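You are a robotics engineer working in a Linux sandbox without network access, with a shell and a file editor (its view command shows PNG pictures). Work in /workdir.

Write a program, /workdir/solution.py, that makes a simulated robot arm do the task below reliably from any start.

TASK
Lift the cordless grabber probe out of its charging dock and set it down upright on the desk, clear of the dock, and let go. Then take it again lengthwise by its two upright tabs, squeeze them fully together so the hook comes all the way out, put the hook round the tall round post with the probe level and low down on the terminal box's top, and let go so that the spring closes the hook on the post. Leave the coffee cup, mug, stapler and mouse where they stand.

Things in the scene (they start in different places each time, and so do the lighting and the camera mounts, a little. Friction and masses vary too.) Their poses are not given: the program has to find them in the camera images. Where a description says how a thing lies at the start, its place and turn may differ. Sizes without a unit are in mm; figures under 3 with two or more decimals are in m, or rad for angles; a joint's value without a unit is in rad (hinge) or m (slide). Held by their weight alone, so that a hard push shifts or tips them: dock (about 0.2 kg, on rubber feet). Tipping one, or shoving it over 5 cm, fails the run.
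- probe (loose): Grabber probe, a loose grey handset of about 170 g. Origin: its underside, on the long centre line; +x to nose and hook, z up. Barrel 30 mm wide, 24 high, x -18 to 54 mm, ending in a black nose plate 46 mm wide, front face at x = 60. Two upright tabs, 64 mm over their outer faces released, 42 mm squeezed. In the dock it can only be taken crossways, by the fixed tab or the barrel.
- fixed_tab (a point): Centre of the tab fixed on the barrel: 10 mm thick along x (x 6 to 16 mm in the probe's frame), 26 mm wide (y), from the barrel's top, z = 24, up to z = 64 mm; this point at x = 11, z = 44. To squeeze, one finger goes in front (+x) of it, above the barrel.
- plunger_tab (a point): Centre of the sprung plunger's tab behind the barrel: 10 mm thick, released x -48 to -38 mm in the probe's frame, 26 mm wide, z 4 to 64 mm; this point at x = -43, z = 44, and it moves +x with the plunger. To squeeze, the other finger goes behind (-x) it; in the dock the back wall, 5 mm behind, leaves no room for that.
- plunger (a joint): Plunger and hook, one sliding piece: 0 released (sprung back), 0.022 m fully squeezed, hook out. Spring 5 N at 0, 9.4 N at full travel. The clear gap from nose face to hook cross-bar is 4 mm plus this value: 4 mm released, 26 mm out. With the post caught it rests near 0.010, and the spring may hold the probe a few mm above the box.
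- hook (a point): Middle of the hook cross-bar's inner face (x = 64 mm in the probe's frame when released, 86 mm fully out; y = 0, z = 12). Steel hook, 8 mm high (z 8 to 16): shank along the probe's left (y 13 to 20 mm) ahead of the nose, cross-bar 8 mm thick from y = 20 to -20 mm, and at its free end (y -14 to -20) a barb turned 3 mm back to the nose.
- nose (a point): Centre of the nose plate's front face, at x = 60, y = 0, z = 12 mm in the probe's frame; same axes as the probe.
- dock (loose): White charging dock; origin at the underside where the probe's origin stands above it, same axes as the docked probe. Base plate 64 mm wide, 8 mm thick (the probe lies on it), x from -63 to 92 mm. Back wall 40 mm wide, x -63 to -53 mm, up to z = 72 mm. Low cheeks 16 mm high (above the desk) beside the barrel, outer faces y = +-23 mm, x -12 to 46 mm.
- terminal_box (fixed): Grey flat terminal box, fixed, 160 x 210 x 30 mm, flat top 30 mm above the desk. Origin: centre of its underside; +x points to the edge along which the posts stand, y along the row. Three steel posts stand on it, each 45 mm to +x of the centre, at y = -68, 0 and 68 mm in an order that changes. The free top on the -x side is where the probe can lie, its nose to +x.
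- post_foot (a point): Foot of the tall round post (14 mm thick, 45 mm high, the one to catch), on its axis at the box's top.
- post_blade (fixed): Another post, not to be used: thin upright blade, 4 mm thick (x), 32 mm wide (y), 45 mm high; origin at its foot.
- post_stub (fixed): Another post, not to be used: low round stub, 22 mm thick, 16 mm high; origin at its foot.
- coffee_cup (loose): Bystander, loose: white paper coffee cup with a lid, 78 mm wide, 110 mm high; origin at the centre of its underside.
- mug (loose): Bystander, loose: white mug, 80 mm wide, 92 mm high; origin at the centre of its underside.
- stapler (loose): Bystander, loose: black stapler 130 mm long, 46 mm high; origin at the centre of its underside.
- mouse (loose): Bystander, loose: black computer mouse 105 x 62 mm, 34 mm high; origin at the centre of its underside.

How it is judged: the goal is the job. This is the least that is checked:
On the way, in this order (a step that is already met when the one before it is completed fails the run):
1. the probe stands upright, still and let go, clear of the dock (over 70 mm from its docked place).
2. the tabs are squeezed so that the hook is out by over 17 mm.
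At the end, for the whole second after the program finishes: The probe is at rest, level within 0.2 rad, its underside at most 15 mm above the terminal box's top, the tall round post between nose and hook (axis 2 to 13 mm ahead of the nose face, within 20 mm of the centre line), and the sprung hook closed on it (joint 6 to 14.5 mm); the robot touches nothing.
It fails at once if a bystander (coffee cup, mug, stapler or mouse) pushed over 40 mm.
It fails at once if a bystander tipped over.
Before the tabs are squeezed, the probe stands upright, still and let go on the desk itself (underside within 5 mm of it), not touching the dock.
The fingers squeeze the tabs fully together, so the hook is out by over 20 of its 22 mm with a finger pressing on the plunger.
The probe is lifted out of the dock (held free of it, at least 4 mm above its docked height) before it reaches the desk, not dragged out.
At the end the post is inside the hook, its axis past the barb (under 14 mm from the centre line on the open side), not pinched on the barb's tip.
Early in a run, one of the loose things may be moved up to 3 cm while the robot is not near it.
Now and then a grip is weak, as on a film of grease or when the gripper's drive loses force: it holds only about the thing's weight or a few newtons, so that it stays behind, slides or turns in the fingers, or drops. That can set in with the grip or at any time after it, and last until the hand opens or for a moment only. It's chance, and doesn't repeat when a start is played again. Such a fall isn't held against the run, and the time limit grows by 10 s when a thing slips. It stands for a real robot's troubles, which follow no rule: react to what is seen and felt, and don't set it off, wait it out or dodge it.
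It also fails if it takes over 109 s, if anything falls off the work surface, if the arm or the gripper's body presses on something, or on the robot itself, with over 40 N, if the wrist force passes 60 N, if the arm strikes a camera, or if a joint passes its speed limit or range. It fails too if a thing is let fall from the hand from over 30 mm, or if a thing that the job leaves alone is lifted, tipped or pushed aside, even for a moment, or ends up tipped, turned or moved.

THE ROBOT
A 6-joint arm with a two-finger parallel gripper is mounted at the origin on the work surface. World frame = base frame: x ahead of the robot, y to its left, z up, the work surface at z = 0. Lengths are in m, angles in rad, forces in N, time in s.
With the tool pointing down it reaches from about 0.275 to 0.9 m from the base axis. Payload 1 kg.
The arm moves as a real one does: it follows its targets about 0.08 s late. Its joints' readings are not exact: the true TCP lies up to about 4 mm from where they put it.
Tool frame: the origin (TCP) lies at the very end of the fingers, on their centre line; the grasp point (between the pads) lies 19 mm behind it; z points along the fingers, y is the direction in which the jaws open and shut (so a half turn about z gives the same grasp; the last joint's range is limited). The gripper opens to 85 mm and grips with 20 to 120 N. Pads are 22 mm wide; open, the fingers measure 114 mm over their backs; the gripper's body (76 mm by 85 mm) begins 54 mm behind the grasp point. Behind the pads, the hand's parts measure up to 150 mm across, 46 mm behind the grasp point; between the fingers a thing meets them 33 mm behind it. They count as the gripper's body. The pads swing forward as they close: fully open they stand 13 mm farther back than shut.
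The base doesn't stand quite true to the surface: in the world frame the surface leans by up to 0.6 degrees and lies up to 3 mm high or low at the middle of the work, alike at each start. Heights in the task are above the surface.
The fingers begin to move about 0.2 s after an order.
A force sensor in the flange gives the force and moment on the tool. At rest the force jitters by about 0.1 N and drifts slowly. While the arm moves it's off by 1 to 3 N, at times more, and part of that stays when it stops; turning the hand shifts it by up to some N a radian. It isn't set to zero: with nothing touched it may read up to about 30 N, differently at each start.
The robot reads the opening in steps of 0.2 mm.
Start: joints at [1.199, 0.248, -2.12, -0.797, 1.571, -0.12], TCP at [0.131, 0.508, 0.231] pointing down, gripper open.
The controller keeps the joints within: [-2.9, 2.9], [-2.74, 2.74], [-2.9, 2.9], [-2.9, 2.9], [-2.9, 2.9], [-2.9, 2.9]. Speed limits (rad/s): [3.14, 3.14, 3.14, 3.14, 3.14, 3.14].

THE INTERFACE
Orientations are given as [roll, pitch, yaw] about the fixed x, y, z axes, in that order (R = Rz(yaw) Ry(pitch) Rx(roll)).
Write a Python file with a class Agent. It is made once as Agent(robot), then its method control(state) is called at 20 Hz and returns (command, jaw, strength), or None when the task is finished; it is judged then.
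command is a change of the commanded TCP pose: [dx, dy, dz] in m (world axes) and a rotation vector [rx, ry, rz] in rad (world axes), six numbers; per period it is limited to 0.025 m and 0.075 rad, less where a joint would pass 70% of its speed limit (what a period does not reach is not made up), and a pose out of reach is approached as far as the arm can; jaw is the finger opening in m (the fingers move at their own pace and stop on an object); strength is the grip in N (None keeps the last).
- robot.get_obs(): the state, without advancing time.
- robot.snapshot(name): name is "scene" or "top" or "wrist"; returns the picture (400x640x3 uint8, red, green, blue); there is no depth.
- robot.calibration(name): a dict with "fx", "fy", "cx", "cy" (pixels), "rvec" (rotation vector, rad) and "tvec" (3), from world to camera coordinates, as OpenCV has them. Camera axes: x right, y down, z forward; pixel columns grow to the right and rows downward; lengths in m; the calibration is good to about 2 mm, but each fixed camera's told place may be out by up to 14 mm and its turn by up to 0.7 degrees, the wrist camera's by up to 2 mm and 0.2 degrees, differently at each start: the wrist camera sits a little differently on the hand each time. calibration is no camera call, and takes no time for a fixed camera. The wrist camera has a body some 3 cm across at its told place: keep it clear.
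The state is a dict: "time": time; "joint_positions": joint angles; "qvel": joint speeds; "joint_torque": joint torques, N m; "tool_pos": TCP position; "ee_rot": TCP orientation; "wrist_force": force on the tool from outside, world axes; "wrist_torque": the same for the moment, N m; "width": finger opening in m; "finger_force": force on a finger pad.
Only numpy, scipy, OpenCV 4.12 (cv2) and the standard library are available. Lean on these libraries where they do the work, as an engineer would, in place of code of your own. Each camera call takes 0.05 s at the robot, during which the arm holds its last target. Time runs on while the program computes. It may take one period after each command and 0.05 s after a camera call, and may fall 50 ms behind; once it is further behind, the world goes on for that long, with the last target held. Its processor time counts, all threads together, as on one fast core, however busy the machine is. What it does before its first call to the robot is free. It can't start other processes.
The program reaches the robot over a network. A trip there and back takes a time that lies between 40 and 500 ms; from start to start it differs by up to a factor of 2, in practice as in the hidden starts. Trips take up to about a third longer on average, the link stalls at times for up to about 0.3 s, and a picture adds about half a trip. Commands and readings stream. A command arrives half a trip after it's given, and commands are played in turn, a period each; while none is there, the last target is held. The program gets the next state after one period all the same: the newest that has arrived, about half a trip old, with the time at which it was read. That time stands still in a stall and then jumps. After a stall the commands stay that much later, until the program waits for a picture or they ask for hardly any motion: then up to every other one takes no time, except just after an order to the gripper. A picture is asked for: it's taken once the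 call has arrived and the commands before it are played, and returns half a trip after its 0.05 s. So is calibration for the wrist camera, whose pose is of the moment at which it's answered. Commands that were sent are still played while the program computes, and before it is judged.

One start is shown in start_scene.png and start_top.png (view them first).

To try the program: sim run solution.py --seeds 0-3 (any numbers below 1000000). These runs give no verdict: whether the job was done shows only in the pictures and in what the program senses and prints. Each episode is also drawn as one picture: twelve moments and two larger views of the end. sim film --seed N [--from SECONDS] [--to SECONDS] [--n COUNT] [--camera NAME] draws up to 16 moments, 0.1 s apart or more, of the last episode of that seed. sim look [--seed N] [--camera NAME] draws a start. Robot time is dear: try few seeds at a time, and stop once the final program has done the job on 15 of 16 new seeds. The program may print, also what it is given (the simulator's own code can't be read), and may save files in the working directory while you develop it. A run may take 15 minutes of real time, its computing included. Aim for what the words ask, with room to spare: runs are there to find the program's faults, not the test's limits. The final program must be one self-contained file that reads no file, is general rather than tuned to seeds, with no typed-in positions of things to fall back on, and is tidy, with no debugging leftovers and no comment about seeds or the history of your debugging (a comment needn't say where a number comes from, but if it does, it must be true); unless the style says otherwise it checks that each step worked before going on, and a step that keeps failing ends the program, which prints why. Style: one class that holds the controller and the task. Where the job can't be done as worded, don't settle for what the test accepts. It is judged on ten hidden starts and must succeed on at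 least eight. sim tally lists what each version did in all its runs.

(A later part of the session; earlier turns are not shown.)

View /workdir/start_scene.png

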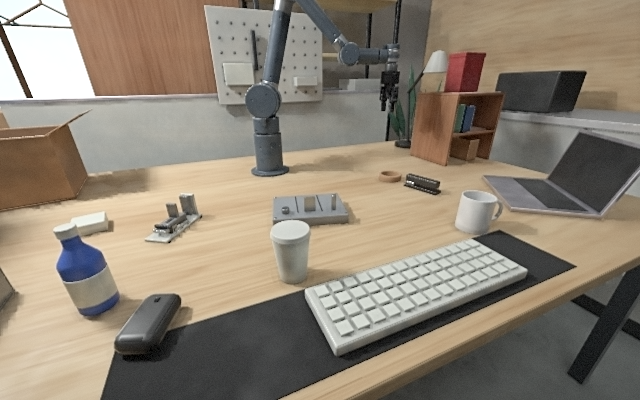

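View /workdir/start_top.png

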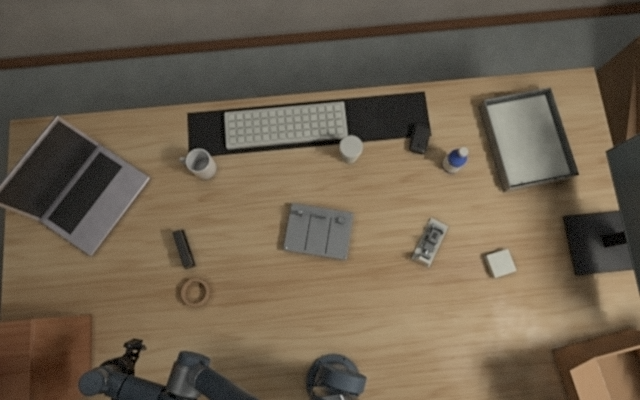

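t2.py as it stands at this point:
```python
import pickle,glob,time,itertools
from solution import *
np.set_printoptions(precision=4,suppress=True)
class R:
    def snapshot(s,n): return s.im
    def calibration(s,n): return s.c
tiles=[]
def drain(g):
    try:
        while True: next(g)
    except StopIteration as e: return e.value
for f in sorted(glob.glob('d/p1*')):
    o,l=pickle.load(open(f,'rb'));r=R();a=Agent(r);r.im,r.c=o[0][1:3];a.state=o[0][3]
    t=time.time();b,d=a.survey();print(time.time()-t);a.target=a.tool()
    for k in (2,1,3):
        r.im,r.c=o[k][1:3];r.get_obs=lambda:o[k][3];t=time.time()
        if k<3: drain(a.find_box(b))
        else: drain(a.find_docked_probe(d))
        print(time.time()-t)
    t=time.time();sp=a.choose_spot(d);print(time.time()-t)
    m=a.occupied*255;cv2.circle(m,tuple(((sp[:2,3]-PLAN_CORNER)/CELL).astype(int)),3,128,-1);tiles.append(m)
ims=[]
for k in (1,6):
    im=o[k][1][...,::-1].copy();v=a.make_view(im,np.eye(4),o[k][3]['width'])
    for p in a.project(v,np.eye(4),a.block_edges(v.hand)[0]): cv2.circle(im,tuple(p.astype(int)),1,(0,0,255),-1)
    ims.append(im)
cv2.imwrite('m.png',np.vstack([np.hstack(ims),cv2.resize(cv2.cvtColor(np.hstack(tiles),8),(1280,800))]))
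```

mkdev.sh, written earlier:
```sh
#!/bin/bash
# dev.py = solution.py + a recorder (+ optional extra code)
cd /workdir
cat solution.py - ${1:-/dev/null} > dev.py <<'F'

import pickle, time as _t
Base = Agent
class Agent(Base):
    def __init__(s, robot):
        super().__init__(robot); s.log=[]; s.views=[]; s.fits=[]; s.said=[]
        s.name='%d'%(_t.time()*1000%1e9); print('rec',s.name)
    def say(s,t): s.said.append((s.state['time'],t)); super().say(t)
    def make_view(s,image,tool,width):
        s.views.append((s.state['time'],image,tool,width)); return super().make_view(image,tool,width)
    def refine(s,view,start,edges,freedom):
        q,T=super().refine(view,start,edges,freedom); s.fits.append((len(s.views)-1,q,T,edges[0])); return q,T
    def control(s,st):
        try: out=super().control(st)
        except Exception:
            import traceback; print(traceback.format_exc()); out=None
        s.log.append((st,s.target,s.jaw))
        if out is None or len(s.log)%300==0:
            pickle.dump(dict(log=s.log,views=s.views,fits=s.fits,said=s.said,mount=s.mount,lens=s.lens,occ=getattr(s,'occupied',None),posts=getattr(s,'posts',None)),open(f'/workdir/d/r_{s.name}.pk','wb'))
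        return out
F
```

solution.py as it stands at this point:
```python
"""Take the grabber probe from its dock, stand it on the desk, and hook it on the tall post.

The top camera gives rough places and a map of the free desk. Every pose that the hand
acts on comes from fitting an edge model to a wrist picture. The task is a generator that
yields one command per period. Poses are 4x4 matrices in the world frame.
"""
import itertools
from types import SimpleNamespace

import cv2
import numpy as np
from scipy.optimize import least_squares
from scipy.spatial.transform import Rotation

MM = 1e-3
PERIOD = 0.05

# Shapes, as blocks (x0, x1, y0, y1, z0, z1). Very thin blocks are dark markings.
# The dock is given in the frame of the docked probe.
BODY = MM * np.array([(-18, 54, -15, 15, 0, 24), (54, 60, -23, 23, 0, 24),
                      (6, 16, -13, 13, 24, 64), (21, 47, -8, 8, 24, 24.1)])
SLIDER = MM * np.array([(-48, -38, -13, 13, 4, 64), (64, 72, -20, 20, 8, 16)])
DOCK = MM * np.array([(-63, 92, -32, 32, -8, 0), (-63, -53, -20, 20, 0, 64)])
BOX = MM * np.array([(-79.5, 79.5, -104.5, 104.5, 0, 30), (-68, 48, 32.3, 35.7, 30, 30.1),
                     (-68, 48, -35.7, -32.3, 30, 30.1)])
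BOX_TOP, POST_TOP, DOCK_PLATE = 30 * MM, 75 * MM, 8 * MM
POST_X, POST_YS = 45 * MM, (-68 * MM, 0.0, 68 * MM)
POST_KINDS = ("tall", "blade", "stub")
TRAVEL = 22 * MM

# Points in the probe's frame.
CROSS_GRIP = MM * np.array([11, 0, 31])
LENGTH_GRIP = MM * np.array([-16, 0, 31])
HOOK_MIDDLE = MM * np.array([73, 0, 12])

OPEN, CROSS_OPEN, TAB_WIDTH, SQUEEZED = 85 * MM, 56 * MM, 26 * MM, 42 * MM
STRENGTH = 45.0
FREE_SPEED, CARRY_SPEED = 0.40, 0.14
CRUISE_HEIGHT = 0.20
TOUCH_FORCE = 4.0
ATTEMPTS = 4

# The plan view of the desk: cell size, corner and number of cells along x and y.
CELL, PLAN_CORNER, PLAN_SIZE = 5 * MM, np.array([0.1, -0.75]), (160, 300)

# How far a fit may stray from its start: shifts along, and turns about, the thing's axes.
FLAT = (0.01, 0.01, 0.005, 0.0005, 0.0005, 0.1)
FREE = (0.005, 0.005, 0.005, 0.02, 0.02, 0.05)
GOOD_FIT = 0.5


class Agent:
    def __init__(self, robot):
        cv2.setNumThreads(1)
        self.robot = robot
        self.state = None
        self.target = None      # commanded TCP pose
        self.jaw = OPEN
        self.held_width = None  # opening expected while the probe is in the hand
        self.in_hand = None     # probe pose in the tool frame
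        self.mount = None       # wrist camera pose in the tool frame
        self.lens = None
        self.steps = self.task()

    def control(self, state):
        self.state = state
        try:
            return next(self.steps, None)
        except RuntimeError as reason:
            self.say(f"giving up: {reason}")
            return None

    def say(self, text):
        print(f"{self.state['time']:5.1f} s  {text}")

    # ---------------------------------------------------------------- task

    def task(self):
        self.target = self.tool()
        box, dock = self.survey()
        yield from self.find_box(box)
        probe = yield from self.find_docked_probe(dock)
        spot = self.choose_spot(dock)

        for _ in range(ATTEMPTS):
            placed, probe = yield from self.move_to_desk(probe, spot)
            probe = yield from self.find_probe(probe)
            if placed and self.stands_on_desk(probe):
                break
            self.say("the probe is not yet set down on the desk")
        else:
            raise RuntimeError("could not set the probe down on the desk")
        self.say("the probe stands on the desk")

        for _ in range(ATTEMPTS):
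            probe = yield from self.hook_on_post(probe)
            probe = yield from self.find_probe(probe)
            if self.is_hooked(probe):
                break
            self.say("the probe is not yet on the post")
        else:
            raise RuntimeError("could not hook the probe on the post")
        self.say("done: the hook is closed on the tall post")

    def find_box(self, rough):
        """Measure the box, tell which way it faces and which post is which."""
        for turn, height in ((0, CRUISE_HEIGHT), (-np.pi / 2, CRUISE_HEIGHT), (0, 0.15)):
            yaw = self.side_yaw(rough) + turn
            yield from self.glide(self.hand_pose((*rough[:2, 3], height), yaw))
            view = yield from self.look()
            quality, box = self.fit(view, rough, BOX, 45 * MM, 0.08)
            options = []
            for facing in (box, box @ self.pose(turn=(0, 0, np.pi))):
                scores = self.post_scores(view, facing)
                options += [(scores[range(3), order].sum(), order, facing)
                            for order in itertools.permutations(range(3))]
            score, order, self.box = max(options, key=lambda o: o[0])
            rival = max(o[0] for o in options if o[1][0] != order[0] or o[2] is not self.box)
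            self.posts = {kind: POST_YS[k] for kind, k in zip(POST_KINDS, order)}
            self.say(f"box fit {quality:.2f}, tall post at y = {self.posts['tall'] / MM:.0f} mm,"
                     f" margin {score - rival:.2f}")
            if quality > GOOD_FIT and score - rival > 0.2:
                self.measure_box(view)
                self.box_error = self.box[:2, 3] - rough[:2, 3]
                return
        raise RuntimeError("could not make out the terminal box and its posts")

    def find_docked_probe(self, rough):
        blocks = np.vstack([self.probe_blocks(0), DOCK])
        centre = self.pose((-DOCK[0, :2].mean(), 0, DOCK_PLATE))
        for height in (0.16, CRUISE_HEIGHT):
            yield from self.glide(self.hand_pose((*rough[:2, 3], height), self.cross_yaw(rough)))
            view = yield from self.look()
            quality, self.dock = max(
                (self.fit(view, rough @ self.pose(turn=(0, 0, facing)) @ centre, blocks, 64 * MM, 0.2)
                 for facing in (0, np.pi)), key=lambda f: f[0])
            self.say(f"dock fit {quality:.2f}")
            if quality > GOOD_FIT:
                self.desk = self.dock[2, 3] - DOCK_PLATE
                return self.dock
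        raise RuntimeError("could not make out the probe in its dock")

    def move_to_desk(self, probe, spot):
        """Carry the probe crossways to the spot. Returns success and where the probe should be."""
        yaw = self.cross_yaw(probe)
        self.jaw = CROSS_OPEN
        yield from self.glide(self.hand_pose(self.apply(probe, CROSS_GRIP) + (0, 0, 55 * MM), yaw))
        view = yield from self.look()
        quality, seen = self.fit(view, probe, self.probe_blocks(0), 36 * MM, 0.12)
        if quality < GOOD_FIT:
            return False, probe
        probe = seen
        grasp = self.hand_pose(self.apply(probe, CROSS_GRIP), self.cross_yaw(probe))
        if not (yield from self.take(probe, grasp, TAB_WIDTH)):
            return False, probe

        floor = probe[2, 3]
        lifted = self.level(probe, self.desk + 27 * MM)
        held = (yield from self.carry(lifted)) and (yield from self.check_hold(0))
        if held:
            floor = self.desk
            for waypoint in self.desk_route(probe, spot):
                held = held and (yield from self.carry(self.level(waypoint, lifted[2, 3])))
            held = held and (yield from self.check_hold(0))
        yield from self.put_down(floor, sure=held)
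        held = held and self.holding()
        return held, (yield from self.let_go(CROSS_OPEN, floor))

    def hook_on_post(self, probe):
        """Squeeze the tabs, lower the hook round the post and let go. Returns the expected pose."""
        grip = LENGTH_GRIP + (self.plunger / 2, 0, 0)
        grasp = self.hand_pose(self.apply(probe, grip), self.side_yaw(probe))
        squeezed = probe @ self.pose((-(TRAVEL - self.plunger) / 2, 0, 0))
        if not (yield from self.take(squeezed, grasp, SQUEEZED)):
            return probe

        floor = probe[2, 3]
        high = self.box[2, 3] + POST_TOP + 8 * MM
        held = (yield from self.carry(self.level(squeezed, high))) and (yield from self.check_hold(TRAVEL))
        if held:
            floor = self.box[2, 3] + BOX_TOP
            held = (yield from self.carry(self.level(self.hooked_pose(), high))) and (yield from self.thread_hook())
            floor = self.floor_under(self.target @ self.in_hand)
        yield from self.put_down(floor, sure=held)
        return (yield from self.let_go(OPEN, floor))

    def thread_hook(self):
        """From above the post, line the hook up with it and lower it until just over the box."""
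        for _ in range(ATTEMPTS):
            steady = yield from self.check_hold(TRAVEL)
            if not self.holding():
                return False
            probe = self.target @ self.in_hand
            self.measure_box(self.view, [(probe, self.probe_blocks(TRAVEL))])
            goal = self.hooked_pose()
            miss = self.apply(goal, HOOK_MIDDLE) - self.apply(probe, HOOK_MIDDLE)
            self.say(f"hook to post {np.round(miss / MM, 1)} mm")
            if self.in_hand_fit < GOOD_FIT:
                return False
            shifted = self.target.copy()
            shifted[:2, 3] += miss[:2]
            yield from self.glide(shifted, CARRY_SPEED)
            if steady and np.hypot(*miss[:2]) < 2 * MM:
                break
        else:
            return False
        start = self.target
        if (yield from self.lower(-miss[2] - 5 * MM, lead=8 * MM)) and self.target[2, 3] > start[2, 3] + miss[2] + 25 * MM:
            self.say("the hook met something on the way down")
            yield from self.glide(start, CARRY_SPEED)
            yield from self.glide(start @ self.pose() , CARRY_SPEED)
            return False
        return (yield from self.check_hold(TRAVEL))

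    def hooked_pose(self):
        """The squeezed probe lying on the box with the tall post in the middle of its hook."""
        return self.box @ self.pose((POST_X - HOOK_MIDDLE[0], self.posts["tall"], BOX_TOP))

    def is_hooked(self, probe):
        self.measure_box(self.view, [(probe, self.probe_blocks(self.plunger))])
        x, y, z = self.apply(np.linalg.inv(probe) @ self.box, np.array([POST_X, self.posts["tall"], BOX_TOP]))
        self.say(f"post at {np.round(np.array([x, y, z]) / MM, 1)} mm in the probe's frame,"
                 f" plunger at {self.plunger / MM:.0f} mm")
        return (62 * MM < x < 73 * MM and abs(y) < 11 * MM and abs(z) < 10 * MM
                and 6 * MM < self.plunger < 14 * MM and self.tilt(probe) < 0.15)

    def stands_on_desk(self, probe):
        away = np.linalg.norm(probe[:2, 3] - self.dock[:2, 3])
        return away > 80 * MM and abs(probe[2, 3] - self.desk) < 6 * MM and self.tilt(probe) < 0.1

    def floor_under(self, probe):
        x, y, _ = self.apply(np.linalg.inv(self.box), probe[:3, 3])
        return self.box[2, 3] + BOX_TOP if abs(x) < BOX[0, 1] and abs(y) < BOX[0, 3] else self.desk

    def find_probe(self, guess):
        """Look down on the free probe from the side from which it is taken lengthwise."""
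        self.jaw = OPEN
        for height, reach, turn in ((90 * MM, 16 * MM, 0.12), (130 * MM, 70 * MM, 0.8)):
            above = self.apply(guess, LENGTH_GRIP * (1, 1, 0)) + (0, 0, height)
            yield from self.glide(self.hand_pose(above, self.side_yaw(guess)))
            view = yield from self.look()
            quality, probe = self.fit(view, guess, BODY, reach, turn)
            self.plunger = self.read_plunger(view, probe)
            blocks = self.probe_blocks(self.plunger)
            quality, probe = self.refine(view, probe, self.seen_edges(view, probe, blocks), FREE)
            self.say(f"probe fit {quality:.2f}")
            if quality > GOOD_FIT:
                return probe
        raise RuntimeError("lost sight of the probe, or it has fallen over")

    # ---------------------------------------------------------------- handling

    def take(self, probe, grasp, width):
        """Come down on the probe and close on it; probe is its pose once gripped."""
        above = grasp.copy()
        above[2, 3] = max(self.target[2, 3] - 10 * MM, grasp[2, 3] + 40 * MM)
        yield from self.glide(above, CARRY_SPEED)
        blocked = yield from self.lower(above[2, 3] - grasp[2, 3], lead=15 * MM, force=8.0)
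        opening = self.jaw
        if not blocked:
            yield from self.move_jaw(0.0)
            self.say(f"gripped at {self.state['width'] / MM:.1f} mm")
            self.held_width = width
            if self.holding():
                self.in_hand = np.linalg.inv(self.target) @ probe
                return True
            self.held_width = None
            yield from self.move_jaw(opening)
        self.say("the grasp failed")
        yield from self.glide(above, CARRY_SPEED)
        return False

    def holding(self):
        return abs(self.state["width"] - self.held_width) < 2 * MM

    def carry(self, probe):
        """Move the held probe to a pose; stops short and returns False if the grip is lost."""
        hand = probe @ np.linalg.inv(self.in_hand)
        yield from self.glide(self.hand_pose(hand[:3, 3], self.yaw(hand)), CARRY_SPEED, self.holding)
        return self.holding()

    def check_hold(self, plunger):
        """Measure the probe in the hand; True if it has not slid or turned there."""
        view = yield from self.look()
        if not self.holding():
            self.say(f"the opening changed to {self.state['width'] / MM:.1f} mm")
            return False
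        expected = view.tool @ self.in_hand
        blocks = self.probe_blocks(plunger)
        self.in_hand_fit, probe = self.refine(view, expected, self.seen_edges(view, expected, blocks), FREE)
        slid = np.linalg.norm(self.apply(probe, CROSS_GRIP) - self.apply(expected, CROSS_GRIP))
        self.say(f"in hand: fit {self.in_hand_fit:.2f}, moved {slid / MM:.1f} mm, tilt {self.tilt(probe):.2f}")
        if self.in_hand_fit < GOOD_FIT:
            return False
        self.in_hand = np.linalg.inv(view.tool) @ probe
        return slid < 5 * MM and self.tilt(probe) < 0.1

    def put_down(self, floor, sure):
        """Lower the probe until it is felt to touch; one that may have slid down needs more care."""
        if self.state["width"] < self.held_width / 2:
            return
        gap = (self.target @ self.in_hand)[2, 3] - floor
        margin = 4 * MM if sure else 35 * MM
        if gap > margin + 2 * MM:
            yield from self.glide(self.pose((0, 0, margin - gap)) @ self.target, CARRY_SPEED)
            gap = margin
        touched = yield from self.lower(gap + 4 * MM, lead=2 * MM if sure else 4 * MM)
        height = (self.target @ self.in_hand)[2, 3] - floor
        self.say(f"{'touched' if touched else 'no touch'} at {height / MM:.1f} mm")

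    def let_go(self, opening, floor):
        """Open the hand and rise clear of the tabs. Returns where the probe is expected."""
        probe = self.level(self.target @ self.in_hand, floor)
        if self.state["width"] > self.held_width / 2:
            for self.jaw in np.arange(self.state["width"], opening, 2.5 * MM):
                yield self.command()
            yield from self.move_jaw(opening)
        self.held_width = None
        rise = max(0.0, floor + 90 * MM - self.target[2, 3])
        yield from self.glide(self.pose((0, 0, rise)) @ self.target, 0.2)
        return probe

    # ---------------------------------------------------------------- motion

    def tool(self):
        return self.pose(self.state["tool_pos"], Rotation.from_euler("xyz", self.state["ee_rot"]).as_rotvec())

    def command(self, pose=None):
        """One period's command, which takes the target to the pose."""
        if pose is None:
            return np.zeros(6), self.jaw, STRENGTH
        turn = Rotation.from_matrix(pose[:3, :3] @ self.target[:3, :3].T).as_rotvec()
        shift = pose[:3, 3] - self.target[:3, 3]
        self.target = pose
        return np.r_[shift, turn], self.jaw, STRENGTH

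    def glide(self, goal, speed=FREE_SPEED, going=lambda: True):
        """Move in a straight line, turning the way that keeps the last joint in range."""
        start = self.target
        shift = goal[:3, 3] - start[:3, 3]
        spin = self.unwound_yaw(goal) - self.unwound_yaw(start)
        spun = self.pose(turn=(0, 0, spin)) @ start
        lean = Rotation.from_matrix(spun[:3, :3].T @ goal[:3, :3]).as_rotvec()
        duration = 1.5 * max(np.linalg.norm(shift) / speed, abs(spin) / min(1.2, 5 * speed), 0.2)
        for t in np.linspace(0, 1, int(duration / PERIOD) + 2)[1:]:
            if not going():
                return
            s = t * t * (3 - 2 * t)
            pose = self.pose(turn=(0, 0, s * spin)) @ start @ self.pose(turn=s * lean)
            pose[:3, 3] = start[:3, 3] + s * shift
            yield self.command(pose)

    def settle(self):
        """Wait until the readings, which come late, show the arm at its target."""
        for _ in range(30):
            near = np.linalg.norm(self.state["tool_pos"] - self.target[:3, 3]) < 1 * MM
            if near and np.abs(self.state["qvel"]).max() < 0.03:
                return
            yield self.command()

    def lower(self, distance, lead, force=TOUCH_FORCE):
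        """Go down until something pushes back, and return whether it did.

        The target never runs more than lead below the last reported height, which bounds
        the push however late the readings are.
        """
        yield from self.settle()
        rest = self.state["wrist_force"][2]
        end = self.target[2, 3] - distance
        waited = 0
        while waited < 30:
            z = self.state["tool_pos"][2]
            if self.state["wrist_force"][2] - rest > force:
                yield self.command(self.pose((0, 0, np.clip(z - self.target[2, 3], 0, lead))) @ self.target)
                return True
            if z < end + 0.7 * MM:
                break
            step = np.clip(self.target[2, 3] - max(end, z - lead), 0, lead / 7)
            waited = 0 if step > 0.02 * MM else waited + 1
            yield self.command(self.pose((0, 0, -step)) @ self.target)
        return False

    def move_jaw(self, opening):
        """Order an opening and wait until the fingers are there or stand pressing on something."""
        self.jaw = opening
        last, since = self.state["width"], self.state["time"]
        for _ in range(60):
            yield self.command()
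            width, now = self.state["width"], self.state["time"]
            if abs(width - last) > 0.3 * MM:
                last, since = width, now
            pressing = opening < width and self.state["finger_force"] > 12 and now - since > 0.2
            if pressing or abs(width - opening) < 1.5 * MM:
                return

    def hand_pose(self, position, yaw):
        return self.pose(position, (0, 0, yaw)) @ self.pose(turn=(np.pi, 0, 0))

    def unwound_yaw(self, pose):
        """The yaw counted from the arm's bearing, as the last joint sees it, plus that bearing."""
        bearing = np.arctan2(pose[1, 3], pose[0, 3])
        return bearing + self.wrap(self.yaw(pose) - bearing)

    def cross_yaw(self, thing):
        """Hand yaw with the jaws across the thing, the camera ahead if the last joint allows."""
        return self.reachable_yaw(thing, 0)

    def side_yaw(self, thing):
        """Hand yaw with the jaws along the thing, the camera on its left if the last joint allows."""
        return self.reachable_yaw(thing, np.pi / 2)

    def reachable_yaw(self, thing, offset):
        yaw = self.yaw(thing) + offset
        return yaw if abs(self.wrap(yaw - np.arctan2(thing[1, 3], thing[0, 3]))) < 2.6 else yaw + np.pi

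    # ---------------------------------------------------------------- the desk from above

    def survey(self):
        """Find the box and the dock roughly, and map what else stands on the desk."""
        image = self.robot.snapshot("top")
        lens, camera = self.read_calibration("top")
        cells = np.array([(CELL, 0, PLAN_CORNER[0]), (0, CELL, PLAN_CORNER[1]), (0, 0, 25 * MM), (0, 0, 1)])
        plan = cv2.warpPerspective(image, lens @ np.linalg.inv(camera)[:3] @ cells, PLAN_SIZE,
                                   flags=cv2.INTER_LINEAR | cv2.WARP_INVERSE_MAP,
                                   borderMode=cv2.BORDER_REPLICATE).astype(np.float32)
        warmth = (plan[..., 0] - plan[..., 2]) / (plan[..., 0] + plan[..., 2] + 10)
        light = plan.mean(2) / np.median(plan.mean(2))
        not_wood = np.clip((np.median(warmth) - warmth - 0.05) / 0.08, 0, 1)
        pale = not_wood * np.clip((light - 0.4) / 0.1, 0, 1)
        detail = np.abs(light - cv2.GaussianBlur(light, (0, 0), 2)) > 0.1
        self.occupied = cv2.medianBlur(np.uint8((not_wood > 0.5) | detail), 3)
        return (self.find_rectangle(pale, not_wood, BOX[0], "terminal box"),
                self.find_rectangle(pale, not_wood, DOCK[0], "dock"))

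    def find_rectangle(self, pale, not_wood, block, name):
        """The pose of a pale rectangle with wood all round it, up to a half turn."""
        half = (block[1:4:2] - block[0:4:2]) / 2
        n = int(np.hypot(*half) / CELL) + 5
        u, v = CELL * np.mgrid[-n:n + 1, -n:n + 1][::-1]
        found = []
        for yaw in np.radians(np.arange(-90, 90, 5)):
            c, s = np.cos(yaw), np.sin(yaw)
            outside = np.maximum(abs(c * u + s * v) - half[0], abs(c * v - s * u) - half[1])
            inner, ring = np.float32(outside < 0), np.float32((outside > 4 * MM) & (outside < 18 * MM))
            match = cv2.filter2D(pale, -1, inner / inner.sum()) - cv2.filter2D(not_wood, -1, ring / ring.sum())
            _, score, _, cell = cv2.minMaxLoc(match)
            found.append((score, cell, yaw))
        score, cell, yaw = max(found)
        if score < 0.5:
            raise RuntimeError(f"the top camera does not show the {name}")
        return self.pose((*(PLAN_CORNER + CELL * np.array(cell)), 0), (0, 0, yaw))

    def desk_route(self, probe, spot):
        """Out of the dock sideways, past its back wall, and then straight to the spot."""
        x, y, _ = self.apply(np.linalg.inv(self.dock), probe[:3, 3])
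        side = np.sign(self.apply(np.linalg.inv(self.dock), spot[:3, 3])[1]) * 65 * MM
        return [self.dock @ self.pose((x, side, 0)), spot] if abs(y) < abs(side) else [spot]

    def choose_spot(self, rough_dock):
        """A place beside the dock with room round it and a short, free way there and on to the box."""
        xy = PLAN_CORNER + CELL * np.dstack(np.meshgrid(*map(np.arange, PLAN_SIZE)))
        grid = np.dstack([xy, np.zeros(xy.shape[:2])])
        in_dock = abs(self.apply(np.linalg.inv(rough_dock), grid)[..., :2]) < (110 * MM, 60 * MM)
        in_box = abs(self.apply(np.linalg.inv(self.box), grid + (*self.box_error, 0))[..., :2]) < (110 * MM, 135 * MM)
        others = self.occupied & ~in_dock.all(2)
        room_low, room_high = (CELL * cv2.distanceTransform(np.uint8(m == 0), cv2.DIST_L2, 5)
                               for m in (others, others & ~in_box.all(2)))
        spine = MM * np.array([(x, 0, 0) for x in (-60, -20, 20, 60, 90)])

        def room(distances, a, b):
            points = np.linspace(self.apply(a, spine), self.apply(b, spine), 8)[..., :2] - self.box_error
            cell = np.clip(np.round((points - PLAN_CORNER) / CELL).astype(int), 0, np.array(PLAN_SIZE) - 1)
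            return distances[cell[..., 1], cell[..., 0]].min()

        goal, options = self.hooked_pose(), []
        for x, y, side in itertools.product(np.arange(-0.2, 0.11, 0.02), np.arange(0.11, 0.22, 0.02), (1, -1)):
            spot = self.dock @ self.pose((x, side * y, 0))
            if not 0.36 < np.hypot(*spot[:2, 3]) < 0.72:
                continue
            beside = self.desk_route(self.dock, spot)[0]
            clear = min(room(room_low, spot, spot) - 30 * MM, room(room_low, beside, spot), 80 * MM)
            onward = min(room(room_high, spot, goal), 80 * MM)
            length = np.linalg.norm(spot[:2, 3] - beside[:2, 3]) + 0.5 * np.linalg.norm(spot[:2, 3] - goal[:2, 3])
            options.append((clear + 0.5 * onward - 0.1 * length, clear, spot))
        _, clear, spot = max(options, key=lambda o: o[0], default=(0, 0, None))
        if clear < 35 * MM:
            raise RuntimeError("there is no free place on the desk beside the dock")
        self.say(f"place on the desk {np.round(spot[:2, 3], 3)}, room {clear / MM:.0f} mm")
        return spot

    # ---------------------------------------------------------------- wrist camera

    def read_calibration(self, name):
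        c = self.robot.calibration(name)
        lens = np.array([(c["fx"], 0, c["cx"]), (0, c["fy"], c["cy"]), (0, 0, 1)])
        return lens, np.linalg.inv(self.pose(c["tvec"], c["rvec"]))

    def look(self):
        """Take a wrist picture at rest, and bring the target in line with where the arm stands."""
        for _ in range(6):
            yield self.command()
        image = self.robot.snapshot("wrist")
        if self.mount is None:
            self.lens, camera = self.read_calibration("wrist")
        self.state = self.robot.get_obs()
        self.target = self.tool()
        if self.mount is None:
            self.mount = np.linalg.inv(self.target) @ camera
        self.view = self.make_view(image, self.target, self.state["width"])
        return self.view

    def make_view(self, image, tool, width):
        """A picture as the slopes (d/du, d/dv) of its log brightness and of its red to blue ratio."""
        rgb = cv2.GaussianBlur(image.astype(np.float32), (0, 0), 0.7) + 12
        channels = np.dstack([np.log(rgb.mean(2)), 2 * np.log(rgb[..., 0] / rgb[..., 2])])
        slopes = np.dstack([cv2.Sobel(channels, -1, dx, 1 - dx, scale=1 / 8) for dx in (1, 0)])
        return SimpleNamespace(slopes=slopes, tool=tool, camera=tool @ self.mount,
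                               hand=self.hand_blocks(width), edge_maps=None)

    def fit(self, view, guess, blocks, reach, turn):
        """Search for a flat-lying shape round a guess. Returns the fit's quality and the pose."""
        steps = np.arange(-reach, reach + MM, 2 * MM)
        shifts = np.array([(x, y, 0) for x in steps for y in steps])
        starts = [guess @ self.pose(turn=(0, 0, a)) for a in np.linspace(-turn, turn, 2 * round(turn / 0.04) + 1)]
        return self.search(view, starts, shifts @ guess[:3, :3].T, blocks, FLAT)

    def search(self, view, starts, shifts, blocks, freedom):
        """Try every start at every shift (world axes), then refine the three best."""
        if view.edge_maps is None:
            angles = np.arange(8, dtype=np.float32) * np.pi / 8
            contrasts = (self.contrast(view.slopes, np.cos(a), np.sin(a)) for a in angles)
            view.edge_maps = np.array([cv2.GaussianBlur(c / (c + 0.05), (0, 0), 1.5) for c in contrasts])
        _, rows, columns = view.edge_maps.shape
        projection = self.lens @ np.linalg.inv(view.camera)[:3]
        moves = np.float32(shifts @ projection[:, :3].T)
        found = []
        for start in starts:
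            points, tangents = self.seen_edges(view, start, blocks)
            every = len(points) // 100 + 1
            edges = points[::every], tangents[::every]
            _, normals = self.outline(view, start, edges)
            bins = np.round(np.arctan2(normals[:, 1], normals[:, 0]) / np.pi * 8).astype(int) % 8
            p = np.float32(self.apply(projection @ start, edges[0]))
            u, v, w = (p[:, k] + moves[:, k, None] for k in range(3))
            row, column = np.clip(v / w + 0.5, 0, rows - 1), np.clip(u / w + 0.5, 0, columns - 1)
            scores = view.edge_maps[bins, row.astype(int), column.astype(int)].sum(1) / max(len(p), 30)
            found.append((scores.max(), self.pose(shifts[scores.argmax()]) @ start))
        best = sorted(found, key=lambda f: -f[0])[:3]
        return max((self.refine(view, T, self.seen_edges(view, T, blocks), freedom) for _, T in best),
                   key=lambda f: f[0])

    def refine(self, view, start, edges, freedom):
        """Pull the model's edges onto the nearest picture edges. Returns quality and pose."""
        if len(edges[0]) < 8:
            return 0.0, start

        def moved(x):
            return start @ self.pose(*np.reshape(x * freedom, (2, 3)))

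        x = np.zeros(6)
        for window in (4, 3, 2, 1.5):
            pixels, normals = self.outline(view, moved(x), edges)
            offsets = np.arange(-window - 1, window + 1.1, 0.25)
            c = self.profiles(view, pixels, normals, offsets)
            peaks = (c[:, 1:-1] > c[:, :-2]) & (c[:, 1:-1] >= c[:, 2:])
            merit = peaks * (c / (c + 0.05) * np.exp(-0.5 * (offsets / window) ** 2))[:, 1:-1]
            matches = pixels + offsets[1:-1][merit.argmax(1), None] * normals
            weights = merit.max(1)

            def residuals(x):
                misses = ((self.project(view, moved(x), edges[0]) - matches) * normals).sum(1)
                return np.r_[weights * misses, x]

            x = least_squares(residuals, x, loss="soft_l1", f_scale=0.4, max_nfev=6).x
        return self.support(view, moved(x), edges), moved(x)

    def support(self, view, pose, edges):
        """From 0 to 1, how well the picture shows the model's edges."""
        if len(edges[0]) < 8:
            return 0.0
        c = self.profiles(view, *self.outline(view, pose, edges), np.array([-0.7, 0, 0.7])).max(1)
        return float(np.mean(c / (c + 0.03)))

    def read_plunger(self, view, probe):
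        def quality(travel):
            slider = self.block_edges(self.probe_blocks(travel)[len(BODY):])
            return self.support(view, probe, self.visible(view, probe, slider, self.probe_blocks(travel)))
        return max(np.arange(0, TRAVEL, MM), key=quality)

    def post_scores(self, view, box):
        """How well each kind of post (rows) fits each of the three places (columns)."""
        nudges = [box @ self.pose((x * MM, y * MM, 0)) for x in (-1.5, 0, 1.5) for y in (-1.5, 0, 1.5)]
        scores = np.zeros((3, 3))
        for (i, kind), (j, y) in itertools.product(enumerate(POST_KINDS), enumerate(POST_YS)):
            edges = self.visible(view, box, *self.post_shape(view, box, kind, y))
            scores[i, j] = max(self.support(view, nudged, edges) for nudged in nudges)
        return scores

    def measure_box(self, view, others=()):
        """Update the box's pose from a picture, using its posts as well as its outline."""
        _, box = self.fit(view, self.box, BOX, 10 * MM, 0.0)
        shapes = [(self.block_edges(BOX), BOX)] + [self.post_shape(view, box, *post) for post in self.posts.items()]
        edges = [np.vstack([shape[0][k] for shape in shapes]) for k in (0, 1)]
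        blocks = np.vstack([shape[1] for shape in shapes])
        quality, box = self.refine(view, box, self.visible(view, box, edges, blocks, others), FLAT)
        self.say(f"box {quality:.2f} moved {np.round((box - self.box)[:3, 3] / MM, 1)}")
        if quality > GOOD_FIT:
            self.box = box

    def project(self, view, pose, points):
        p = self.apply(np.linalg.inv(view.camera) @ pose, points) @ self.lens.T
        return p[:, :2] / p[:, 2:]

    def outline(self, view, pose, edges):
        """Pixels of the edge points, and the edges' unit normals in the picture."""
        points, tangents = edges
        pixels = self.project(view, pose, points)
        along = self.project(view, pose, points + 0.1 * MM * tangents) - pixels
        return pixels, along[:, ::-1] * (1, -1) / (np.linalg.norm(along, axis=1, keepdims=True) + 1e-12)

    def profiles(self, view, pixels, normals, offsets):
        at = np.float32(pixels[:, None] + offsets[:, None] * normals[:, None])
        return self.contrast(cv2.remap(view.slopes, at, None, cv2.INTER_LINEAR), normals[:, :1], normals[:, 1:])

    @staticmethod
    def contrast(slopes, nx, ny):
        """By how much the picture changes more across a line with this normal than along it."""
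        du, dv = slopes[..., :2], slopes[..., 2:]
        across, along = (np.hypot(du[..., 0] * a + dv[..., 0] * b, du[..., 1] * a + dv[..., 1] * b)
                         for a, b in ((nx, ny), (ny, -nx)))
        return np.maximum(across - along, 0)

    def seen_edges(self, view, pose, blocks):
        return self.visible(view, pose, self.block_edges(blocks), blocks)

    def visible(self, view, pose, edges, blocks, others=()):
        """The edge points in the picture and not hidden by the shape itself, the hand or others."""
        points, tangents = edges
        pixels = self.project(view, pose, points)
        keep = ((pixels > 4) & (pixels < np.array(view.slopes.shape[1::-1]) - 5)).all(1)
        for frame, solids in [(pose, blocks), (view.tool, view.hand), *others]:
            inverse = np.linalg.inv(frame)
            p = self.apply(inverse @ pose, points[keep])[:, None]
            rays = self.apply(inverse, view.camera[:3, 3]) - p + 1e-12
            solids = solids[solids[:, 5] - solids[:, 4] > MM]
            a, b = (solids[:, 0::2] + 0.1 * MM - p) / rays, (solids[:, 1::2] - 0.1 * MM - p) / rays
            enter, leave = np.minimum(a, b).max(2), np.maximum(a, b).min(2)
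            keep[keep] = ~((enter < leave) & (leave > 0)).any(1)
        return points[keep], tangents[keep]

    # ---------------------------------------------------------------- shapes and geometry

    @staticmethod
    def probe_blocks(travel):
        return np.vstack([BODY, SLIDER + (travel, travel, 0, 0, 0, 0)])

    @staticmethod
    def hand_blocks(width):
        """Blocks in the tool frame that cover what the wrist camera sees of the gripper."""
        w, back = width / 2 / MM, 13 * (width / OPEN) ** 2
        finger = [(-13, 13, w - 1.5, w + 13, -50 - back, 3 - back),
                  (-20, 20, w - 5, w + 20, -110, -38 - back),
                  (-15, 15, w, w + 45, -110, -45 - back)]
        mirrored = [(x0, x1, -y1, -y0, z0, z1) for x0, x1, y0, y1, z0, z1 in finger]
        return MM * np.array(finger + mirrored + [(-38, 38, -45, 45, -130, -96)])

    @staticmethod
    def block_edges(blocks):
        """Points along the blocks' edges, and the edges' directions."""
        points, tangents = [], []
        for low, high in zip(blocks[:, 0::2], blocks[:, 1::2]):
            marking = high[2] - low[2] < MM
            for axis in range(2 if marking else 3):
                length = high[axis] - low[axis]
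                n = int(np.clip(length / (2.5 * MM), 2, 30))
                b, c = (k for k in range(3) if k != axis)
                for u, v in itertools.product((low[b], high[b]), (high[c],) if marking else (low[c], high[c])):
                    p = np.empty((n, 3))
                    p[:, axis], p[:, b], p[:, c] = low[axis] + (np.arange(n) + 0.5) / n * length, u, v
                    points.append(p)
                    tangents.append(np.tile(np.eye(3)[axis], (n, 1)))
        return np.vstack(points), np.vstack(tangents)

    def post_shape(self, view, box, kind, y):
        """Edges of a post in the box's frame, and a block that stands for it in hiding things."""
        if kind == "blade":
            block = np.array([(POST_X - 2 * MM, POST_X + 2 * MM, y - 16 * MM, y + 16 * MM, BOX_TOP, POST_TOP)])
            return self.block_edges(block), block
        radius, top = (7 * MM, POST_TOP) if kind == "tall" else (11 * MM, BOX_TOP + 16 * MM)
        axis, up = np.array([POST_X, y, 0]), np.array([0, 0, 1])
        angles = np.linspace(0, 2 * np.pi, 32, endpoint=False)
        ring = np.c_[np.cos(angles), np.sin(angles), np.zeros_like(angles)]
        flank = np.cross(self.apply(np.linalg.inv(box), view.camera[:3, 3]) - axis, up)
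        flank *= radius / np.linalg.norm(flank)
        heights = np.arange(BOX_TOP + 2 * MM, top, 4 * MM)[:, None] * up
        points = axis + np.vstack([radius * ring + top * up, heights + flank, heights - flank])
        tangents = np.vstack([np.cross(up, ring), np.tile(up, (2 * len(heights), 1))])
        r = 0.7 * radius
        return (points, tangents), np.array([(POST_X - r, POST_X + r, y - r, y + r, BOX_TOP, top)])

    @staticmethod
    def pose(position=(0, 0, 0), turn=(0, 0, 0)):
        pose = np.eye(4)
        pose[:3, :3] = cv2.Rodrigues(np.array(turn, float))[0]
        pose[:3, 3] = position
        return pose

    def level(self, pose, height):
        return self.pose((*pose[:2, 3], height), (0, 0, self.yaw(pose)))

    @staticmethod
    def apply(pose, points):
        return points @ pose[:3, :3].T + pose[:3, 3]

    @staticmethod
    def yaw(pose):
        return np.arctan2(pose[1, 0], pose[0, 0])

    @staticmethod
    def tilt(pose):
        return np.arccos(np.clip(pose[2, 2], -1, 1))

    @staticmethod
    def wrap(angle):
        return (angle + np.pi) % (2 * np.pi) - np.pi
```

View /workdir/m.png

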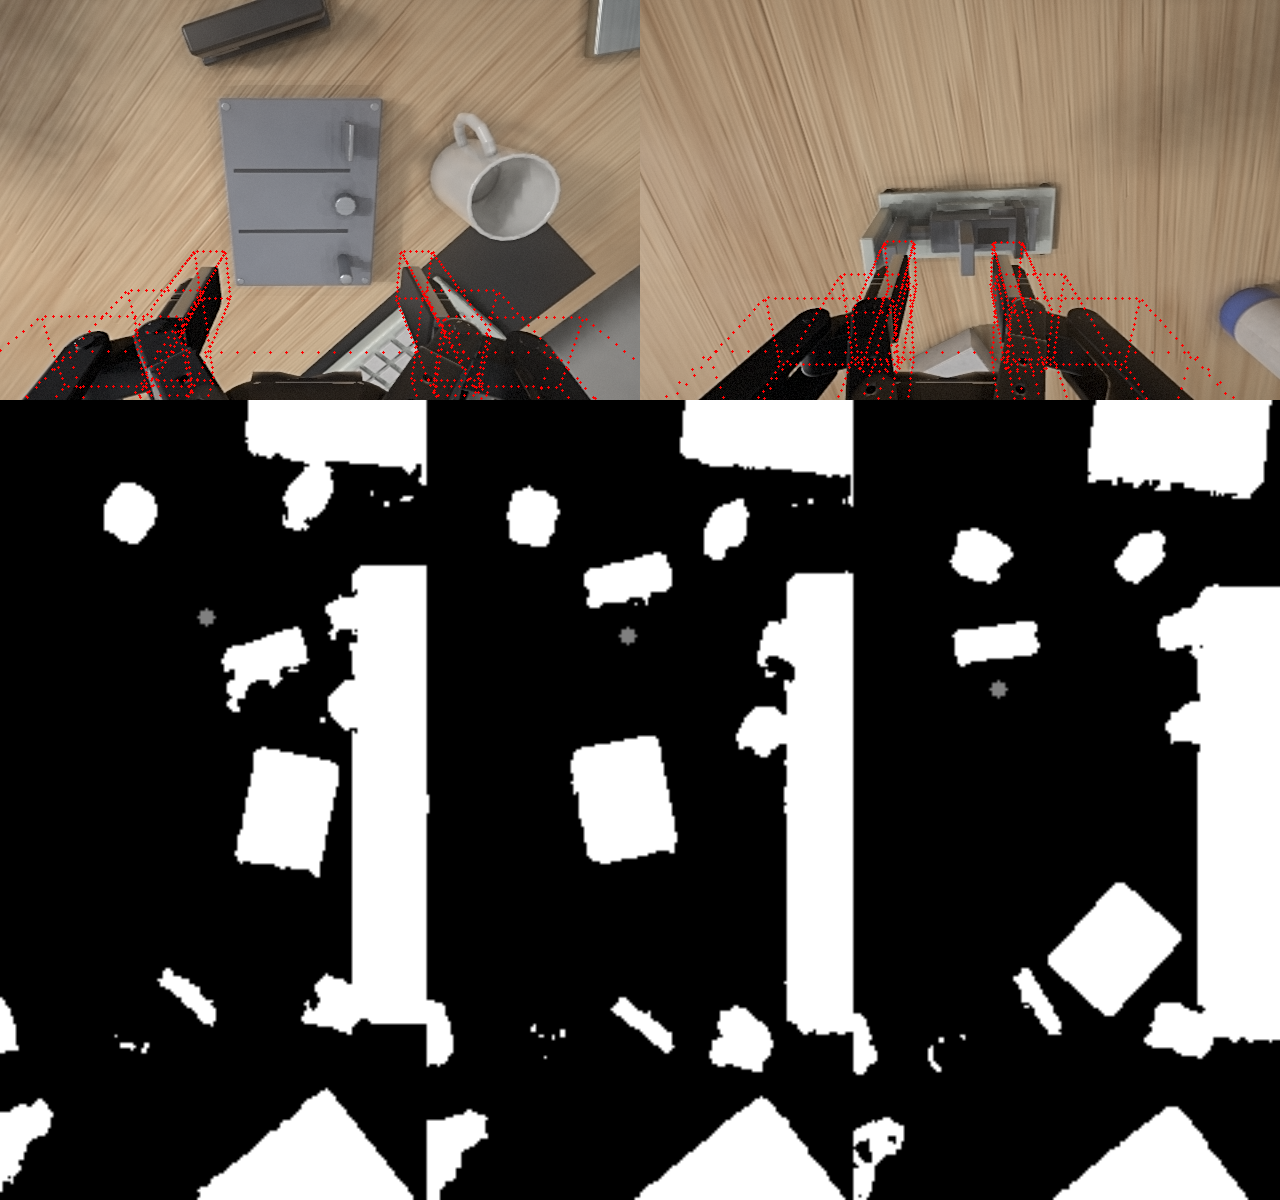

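```bash
cd /workdir; python3 - <<'E'
s=open('solution.py').read()
s=s.replace("""        detail = np.abs(light - cv2.GaussianBlur(light, (0, 0), 2)) > 0.1
        self.occupied = cv2.medianBlur(np.uint8((not_wood > 0.5) | detail), 3)
""","""        # Wood-coloured things show only by their shading, which near other things is a shadow.
        things = cv2.medianBlur(np.uint8(not_wood > 0.5), 3)
        shading = np.abs(light - cv2.GaussianBlur(light, (0, 0), 2)) > 0.08
        apart = CELL * cv2.distanceTransform(1 - things, cv2.DIST_L2, 5) > 70 * MM
        self.occupied = things | cv2.medianBlur(np.uint8(shading & apart), 3)
""")
s=s.replace("""        others = self.occupied & ~in_dock.all(2)
        room_low, room_high = (CELL * cv2.distanceTransform(np.uint8(m == 0), cv2.DIST_L2, 5)
                               for m in (others, others & ~in_box.all(2)))
""","""        room_low, room_high = (CELL * cv2.distanceTransform((1 - self.occupied) | ignored.all(2), cv2.DIST_L2, 5)
                               for ignored in (in_dock, in_box))
""")
open('solution.py','w').write(s)
E
OMP_NUM_THREADS=1 python3 t2.py | grep place; ./mkdev.sh; sim run dev.py --seeds 2-3
```

```text
 10.6 s  place on the desk [ 0.425 -0.088], room 42 mm
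 10.9 s  place on the desk [ 0.475 -0.31 ], room 80 mm
 11.1 s  place on the desk [ 0.373 -0.208], room 80 mm
seed 2: ran (61.2 s, 1.83 s of it while the program computed)
  peaks (forces smoothed over 0.04 s; joint_speed as a share of its limit): {'wrist_N': 18.07, 'joint_speed': 0.38}
  printed:
    rec 219672124
      4.1 s  box fit 0.83, tall post at y = 0 mm, margin 0.62
      4.1 s  box 0.72 moved [0.1 0.1 0.3]
      7.1 s  dock fit 0.72
      7.1 s  place on the desk [ 0.475 -0.309], room 80 mm
     13.3 s  gripped at 25.4 mm
     14.5 s  in hand: fit 0.54, moved 2.8 mm, tilt 0.03
     16.6 s  in hand: fit 0.74, moved 6.1 mm, tilt 0.02
     19.7 s  touched at -0.5 mm
     24.1 s  probe fit 0.69
     24.1 s  the probe is not yet set down on the desk
     30.9 s  gripped at 25.2 mm
     32.0 s  in hand: fit 0.73, moved 1.9 mm, tilt 0.02
     33.2 s  in hand: fit 0.73, moved 0.2 mm, tilt 0.02
     35.6 s  touched at 0.7 mm
     40.2 s  probe fit 0.69
     40.2 s  the probe stands on the desk
     44.1 s  gripped at 40.9 mm
     45.9 s  in hand: fit 0.72, moved 4.3 mm, tilt 0.01
     50.1 s  in hand: fit 0.69, moved 0.5 mm, tilt 0.02
     50.1 s  box 0.73 moved [-0.3 -0.1  0.8]
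     50.1 s  hook to post [ -0.8  -0.1 -53. ] mm
     54.6 s  in hand: fit 0.64, moved 0.2 mm, tilt 0.02
     56.4 s  touched at -0.4 mm
     59.5 s  probe fit 0.60
     59.5 s  box 0.76 moved [ 0.5 -0.1  0.7]
     59.5 s  post at [65.6  0.1  0.9] mm in the probe's frame, plunger at 9 mm
     59.5 s  done: the hook is closed on the tall post
seed 3: ran (61.65 s, 1.88 s of it while the program computed)
  peaks (forces smoothed over 0.04 s; joint_speed as a share of its limit): {'wrist_N': 25.47, 'joint_speed': 0.37}
  printed:
    rec 219672137
      4.5 s  box fit 0.83, tall post at y = 68 mm, margin 0.73
      4.5 s  box 0.77 moved [0.2 0.  0.2]
      8.1 s  dock fit 0.71
      8.1 s  place on the desk [ 0.424 -0.088], room 46 mm
     13.4 s  gripped at 25.2 mm
     14.5 s  in hand: fit 0.69, moved 2.1 mm, tilt 0.03
     18.3 s  in hand: fit 0.74, moved 1.2 mm, tilt 0.03
     21.0 s  touched at 2.5 mm
     25.4 s  probe fit 0.70
     25.4 s  the probe stands on the desk
     29.2 s  gripped at 40.9 mm
     30.9 s  in hand: fit 0.74, moved 5.2 mm, tilt 0.01
     37.3 s  touched at 0.1 mm
     40.3 s  probe fit 0.70
     40.3 s  box 0.73 moved [ 4.  -0.4 -3.8]
     40.3 s  post at [164.2 263.6  27.2] mm in the probe's frame, plunger at 0 mm
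     40.3 s  the probe is not yet on the post
     44.4 s  gripped at 40.9 mm
     46.1 s  in hand: fit 0.73, moved 4.2 mm, tilt 0.01
     49.6 s  in hand: fit 0.70, moved 0.8 mm, tilt 0.03
     49.6 s  box 0.76 moved [-4.2 -2.2  3.1]
     49.6 s  hook to post [ -4.7  -2.  -51.1] mm
     50.8 s  in hand: fit 0.70, moved 0.5 mm, tilt 0.03
     50.8 s  box 0.72 moved [ 0.2 -0.4  0.1]
     50.8 s  hook to post [  0.1  -0.5 -50.8] mm
     55.2 s  in hand: fit 0.64, moved 0.6 mm, tilt 0.03
     56.9 s  touched at -0.1 mm
     60.0 s  probe fit 0.60
     60.0 s  box 0.76 moved [0.4 1.6 0.5]
     60.0 s  post at [65.8  1.9  0.1] mm in the probe's frame, plunger at 9 mm
     60.0 s  done: the hook is closed on the tall post
seed 2 drawn, picture: /workdir/pics/film_11_2.png
seed 3 drawn, picture: /workdir/pics/film_11_3.png
2 run
```

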